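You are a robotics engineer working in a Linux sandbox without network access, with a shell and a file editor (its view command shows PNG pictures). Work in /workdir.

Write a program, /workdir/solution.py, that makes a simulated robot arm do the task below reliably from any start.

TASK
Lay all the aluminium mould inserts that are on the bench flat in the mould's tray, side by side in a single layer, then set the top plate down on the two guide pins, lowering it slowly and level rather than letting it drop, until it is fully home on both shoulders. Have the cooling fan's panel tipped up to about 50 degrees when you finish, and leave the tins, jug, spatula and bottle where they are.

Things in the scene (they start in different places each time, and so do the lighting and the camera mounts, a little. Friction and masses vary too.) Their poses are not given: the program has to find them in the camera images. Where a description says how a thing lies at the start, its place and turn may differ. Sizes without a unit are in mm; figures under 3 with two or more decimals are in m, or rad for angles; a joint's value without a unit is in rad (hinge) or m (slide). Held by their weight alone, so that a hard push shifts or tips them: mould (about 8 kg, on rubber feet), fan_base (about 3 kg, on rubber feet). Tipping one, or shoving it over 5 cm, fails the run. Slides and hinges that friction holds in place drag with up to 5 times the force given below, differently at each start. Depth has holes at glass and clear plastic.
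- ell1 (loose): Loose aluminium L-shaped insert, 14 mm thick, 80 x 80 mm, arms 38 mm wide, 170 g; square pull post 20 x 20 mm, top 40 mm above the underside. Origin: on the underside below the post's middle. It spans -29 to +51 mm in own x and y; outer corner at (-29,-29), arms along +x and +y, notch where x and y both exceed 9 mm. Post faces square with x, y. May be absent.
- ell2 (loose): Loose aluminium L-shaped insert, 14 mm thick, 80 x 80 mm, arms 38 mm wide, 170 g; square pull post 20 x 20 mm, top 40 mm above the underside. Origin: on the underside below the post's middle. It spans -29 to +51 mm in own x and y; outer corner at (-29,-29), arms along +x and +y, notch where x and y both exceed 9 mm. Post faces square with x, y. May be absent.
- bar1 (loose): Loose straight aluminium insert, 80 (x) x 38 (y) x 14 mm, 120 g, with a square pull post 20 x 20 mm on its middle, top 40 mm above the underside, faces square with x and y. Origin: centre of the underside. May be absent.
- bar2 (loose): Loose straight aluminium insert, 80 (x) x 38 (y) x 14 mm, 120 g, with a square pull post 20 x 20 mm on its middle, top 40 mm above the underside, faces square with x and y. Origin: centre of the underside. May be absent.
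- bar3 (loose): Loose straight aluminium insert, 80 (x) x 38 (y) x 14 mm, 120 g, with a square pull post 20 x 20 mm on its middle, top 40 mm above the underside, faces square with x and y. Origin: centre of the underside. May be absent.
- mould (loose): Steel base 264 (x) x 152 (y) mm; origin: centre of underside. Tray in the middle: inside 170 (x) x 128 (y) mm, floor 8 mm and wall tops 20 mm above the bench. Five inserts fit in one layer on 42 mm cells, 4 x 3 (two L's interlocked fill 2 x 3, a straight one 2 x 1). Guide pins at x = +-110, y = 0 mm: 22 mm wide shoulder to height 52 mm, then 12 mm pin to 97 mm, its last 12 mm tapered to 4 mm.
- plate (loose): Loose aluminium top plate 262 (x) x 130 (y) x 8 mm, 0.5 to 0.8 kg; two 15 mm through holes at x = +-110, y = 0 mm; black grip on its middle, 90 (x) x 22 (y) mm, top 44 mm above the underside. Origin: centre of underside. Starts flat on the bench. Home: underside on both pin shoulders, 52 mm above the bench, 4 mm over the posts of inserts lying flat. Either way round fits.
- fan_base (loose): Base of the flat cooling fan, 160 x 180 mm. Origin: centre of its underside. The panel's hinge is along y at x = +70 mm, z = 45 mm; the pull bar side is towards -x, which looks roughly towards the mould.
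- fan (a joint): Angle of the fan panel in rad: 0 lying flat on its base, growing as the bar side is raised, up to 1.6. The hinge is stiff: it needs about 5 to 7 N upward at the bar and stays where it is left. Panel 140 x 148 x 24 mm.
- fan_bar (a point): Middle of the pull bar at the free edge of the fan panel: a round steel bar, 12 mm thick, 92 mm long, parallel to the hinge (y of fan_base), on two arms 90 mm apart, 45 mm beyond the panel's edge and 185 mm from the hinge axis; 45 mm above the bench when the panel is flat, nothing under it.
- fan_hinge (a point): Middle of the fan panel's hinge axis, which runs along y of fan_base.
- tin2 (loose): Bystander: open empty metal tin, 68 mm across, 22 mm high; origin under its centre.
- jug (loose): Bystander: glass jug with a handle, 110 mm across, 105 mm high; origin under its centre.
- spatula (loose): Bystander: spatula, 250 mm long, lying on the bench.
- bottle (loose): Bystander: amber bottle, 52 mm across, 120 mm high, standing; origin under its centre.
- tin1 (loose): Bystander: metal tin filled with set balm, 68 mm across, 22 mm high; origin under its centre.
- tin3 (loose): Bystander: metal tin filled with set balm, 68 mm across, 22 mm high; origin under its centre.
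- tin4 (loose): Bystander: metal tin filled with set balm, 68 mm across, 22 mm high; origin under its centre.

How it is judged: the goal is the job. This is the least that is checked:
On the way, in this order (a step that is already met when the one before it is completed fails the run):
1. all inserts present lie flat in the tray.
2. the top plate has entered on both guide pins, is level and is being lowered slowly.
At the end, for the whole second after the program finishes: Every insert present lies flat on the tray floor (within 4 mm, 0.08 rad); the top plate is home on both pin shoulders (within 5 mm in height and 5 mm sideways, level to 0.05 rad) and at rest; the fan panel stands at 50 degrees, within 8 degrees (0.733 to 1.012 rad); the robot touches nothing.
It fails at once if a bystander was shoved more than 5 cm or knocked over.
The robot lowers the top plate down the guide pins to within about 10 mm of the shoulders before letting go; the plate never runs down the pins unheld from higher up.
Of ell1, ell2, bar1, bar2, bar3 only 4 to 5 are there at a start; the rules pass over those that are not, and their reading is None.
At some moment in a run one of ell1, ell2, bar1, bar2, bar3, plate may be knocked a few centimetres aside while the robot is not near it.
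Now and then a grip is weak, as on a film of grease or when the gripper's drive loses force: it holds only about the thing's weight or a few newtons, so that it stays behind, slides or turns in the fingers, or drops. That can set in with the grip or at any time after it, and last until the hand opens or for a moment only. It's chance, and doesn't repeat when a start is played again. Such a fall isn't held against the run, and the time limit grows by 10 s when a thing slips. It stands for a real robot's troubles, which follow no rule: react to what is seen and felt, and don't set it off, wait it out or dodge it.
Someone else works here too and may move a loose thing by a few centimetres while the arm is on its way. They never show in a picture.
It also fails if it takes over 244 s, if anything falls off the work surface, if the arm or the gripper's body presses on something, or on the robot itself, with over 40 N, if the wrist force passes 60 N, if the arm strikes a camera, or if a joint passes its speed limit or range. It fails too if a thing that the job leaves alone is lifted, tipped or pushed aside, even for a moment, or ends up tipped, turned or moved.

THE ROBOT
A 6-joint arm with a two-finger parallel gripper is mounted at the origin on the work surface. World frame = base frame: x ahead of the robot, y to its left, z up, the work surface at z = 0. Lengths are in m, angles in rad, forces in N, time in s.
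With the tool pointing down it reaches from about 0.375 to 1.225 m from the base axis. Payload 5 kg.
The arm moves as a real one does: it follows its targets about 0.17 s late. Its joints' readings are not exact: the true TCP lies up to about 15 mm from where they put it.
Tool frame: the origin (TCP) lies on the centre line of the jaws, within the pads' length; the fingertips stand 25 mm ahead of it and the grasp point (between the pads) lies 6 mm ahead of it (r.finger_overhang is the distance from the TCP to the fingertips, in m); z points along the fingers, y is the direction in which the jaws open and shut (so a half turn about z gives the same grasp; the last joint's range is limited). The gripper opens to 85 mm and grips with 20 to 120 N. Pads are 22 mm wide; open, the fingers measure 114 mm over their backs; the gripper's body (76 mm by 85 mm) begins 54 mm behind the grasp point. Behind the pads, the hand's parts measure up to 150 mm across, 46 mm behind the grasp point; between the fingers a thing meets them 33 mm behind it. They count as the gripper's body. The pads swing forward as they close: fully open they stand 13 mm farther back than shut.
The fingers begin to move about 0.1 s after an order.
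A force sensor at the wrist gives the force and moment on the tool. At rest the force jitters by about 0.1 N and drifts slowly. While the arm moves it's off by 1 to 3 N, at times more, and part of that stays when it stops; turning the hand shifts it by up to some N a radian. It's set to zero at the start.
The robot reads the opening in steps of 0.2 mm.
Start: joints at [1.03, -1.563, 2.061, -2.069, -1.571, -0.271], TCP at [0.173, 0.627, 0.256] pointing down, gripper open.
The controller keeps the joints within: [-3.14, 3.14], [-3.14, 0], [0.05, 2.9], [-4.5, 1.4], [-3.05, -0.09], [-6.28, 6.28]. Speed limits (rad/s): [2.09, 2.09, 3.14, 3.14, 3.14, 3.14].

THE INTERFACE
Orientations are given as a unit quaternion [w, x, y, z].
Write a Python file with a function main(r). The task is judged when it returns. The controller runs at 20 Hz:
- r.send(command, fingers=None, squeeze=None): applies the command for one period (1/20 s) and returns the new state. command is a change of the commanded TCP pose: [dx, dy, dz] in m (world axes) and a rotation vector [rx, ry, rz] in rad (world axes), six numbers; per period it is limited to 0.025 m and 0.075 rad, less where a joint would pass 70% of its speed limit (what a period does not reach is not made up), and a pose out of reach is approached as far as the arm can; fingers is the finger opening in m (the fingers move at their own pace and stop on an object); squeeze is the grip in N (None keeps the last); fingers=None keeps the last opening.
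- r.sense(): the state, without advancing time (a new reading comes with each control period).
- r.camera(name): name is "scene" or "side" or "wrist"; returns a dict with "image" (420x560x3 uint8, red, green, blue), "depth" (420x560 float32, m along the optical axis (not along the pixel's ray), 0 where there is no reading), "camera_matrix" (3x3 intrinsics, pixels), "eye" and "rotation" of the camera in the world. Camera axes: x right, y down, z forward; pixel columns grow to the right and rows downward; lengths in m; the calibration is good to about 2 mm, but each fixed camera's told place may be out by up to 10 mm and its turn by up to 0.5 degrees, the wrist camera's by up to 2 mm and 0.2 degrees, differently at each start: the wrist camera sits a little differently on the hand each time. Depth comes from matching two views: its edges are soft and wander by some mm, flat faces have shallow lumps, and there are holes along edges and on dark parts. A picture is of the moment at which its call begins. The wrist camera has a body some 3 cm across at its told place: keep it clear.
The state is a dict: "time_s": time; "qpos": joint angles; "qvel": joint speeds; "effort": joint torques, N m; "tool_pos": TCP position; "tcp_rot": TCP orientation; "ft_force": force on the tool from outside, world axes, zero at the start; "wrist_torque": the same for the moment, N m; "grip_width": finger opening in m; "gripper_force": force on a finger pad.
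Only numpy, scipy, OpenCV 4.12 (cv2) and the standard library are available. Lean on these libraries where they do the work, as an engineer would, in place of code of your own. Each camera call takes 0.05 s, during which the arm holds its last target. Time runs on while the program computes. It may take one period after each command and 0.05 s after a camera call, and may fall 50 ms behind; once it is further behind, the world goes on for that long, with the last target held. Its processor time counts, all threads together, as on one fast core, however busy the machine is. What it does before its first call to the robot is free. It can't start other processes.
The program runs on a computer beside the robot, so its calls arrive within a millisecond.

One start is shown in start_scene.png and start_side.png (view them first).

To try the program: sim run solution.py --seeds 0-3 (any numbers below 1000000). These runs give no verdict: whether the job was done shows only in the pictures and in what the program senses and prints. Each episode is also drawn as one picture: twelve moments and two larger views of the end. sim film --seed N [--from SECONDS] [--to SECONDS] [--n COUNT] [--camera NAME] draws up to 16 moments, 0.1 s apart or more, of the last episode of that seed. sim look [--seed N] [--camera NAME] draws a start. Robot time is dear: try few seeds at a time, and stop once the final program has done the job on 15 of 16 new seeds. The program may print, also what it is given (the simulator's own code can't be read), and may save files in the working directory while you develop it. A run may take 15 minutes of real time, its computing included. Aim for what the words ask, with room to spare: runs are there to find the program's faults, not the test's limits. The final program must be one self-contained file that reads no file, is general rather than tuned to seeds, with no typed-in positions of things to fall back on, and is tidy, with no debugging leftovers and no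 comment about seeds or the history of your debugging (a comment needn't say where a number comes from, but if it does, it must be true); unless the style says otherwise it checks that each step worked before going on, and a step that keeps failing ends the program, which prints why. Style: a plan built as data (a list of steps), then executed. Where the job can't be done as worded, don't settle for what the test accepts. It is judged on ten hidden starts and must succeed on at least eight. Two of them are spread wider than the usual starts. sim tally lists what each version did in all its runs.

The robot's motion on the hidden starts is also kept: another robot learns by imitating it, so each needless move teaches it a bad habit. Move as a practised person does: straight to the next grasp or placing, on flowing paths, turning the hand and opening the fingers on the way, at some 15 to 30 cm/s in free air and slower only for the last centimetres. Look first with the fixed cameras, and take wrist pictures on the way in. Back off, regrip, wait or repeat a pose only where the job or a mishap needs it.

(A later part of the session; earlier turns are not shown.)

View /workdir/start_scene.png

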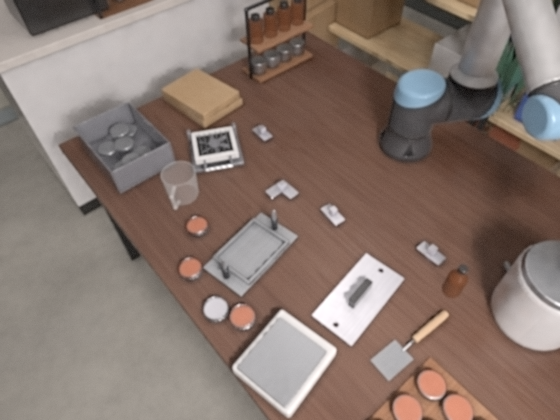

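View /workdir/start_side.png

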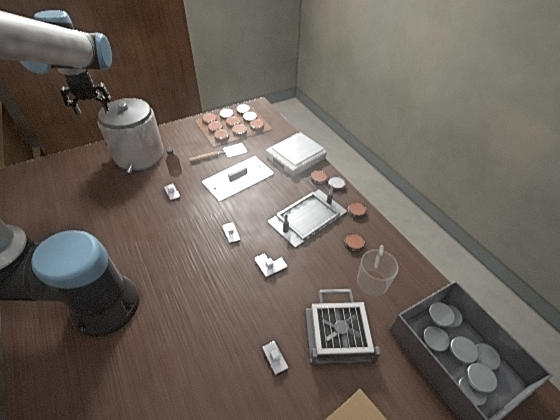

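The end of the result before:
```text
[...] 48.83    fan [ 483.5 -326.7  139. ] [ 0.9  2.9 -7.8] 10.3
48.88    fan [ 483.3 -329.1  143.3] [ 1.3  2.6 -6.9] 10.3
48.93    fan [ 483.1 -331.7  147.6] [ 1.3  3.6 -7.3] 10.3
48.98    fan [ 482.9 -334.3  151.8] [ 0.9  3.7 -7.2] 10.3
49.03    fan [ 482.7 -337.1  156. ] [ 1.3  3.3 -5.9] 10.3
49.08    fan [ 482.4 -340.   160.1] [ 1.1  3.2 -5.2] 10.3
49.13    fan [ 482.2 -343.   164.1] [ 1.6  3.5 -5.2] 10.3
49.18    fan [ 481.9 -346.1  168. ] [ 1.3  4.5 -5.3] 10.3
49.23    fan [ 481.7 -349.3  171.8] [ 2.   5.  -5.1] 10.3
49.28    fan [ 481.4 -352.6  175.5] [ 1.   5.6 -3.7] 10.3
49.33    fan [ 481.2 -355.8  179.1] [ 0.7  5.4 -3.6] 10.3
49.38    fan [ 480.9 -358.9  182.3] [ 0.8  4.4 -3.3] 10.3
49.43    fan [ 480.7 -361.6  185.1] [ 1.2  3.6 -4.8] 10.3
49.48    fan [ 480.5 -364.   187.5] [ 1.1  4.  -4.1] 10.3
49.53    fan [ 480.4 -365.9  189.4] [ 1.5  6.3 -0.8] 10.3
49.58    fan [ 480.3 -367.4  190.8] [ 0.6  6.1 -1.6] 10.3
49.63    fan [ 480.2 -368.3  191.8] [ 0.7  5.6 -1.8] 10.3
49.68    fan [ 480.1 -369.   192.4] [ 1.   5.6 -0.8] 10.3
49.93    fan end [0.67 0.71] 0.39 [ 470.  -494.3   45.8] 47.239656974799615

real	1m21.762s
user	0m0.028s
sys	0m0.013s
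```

```bash
cd /workdir; ls -la runs; sim film --seed 1 --from 36.8 --to 38.3 --n 6 --camera side
```

View /workdir/pics/film_15_1.png

```text
total 65572
drwxr-xr-x 2 agent agent     4096 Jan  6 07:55 .
drwxr-xr-x 6 agent agent     4096 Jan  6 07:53 ..
-rw-r--r-- 1 agent agent    25494 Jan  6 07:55 22139_6599.log
-rw-r--r-- 1 agent agent 67108864 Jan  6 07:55 22139_6599.pkl
picture: /workdir/pics/part_0_1.png
```

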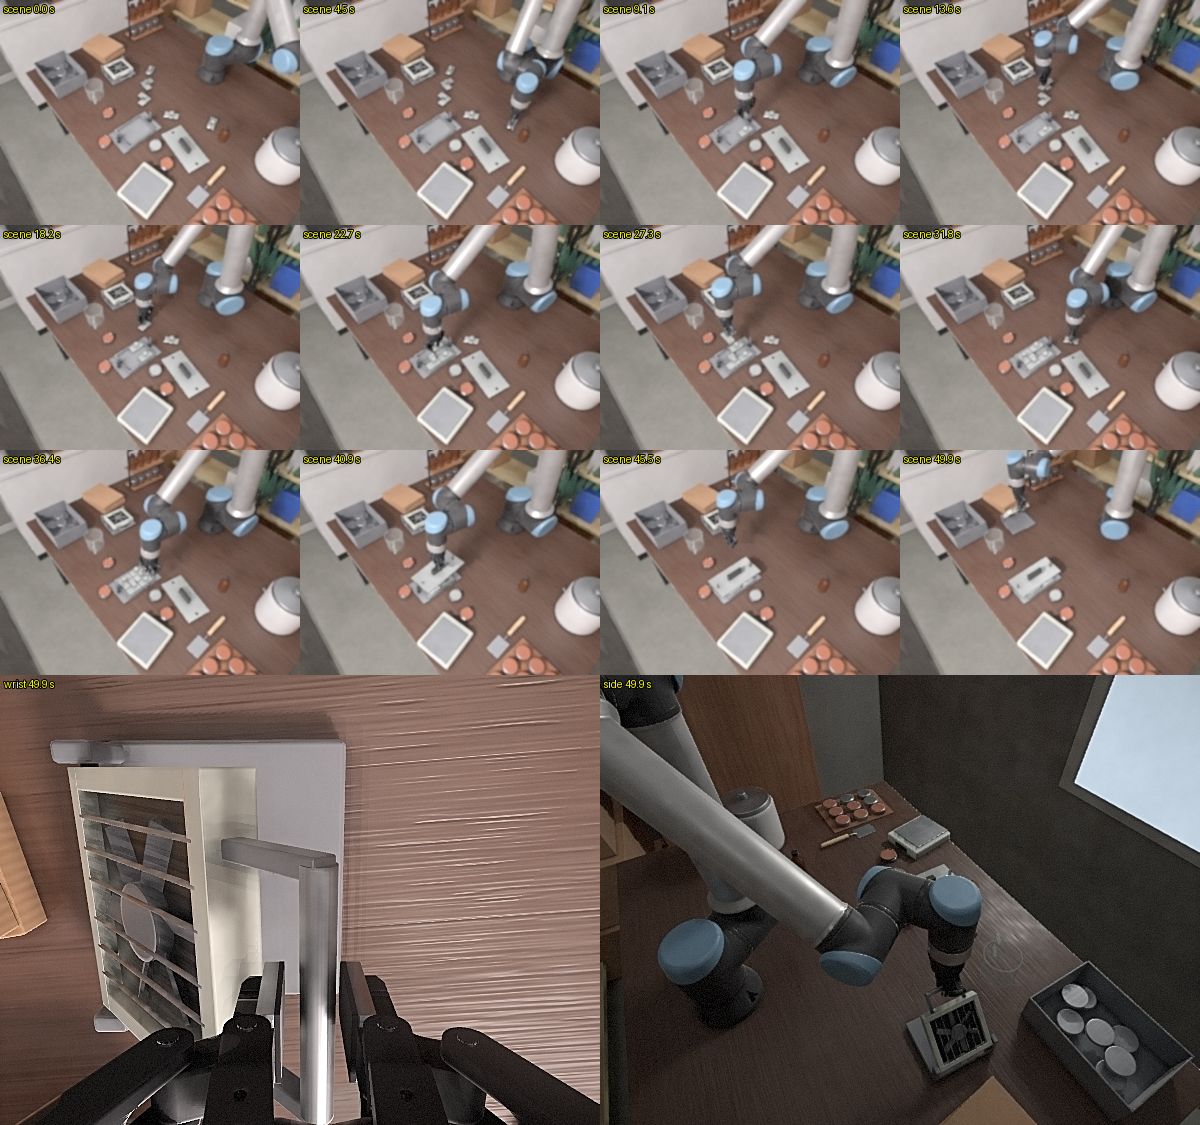

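View /workdir/pics/part_0_1.png

```bash
cd /workdir; sim film --seed 1 --from 37.1 --to 38.0 --n 4 --camera scene; df -h /workdir | tail -1
```

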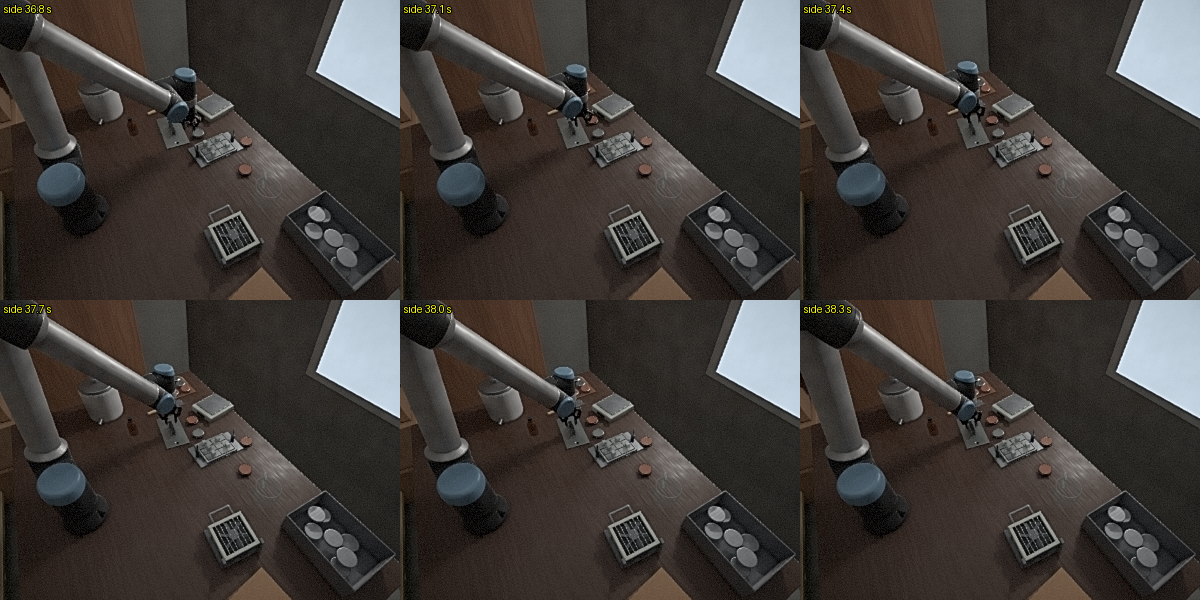

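```text
picture: /workdir/pics/part_1_1.png
/dev/vda        252G  2.1G   80G   3% /
```

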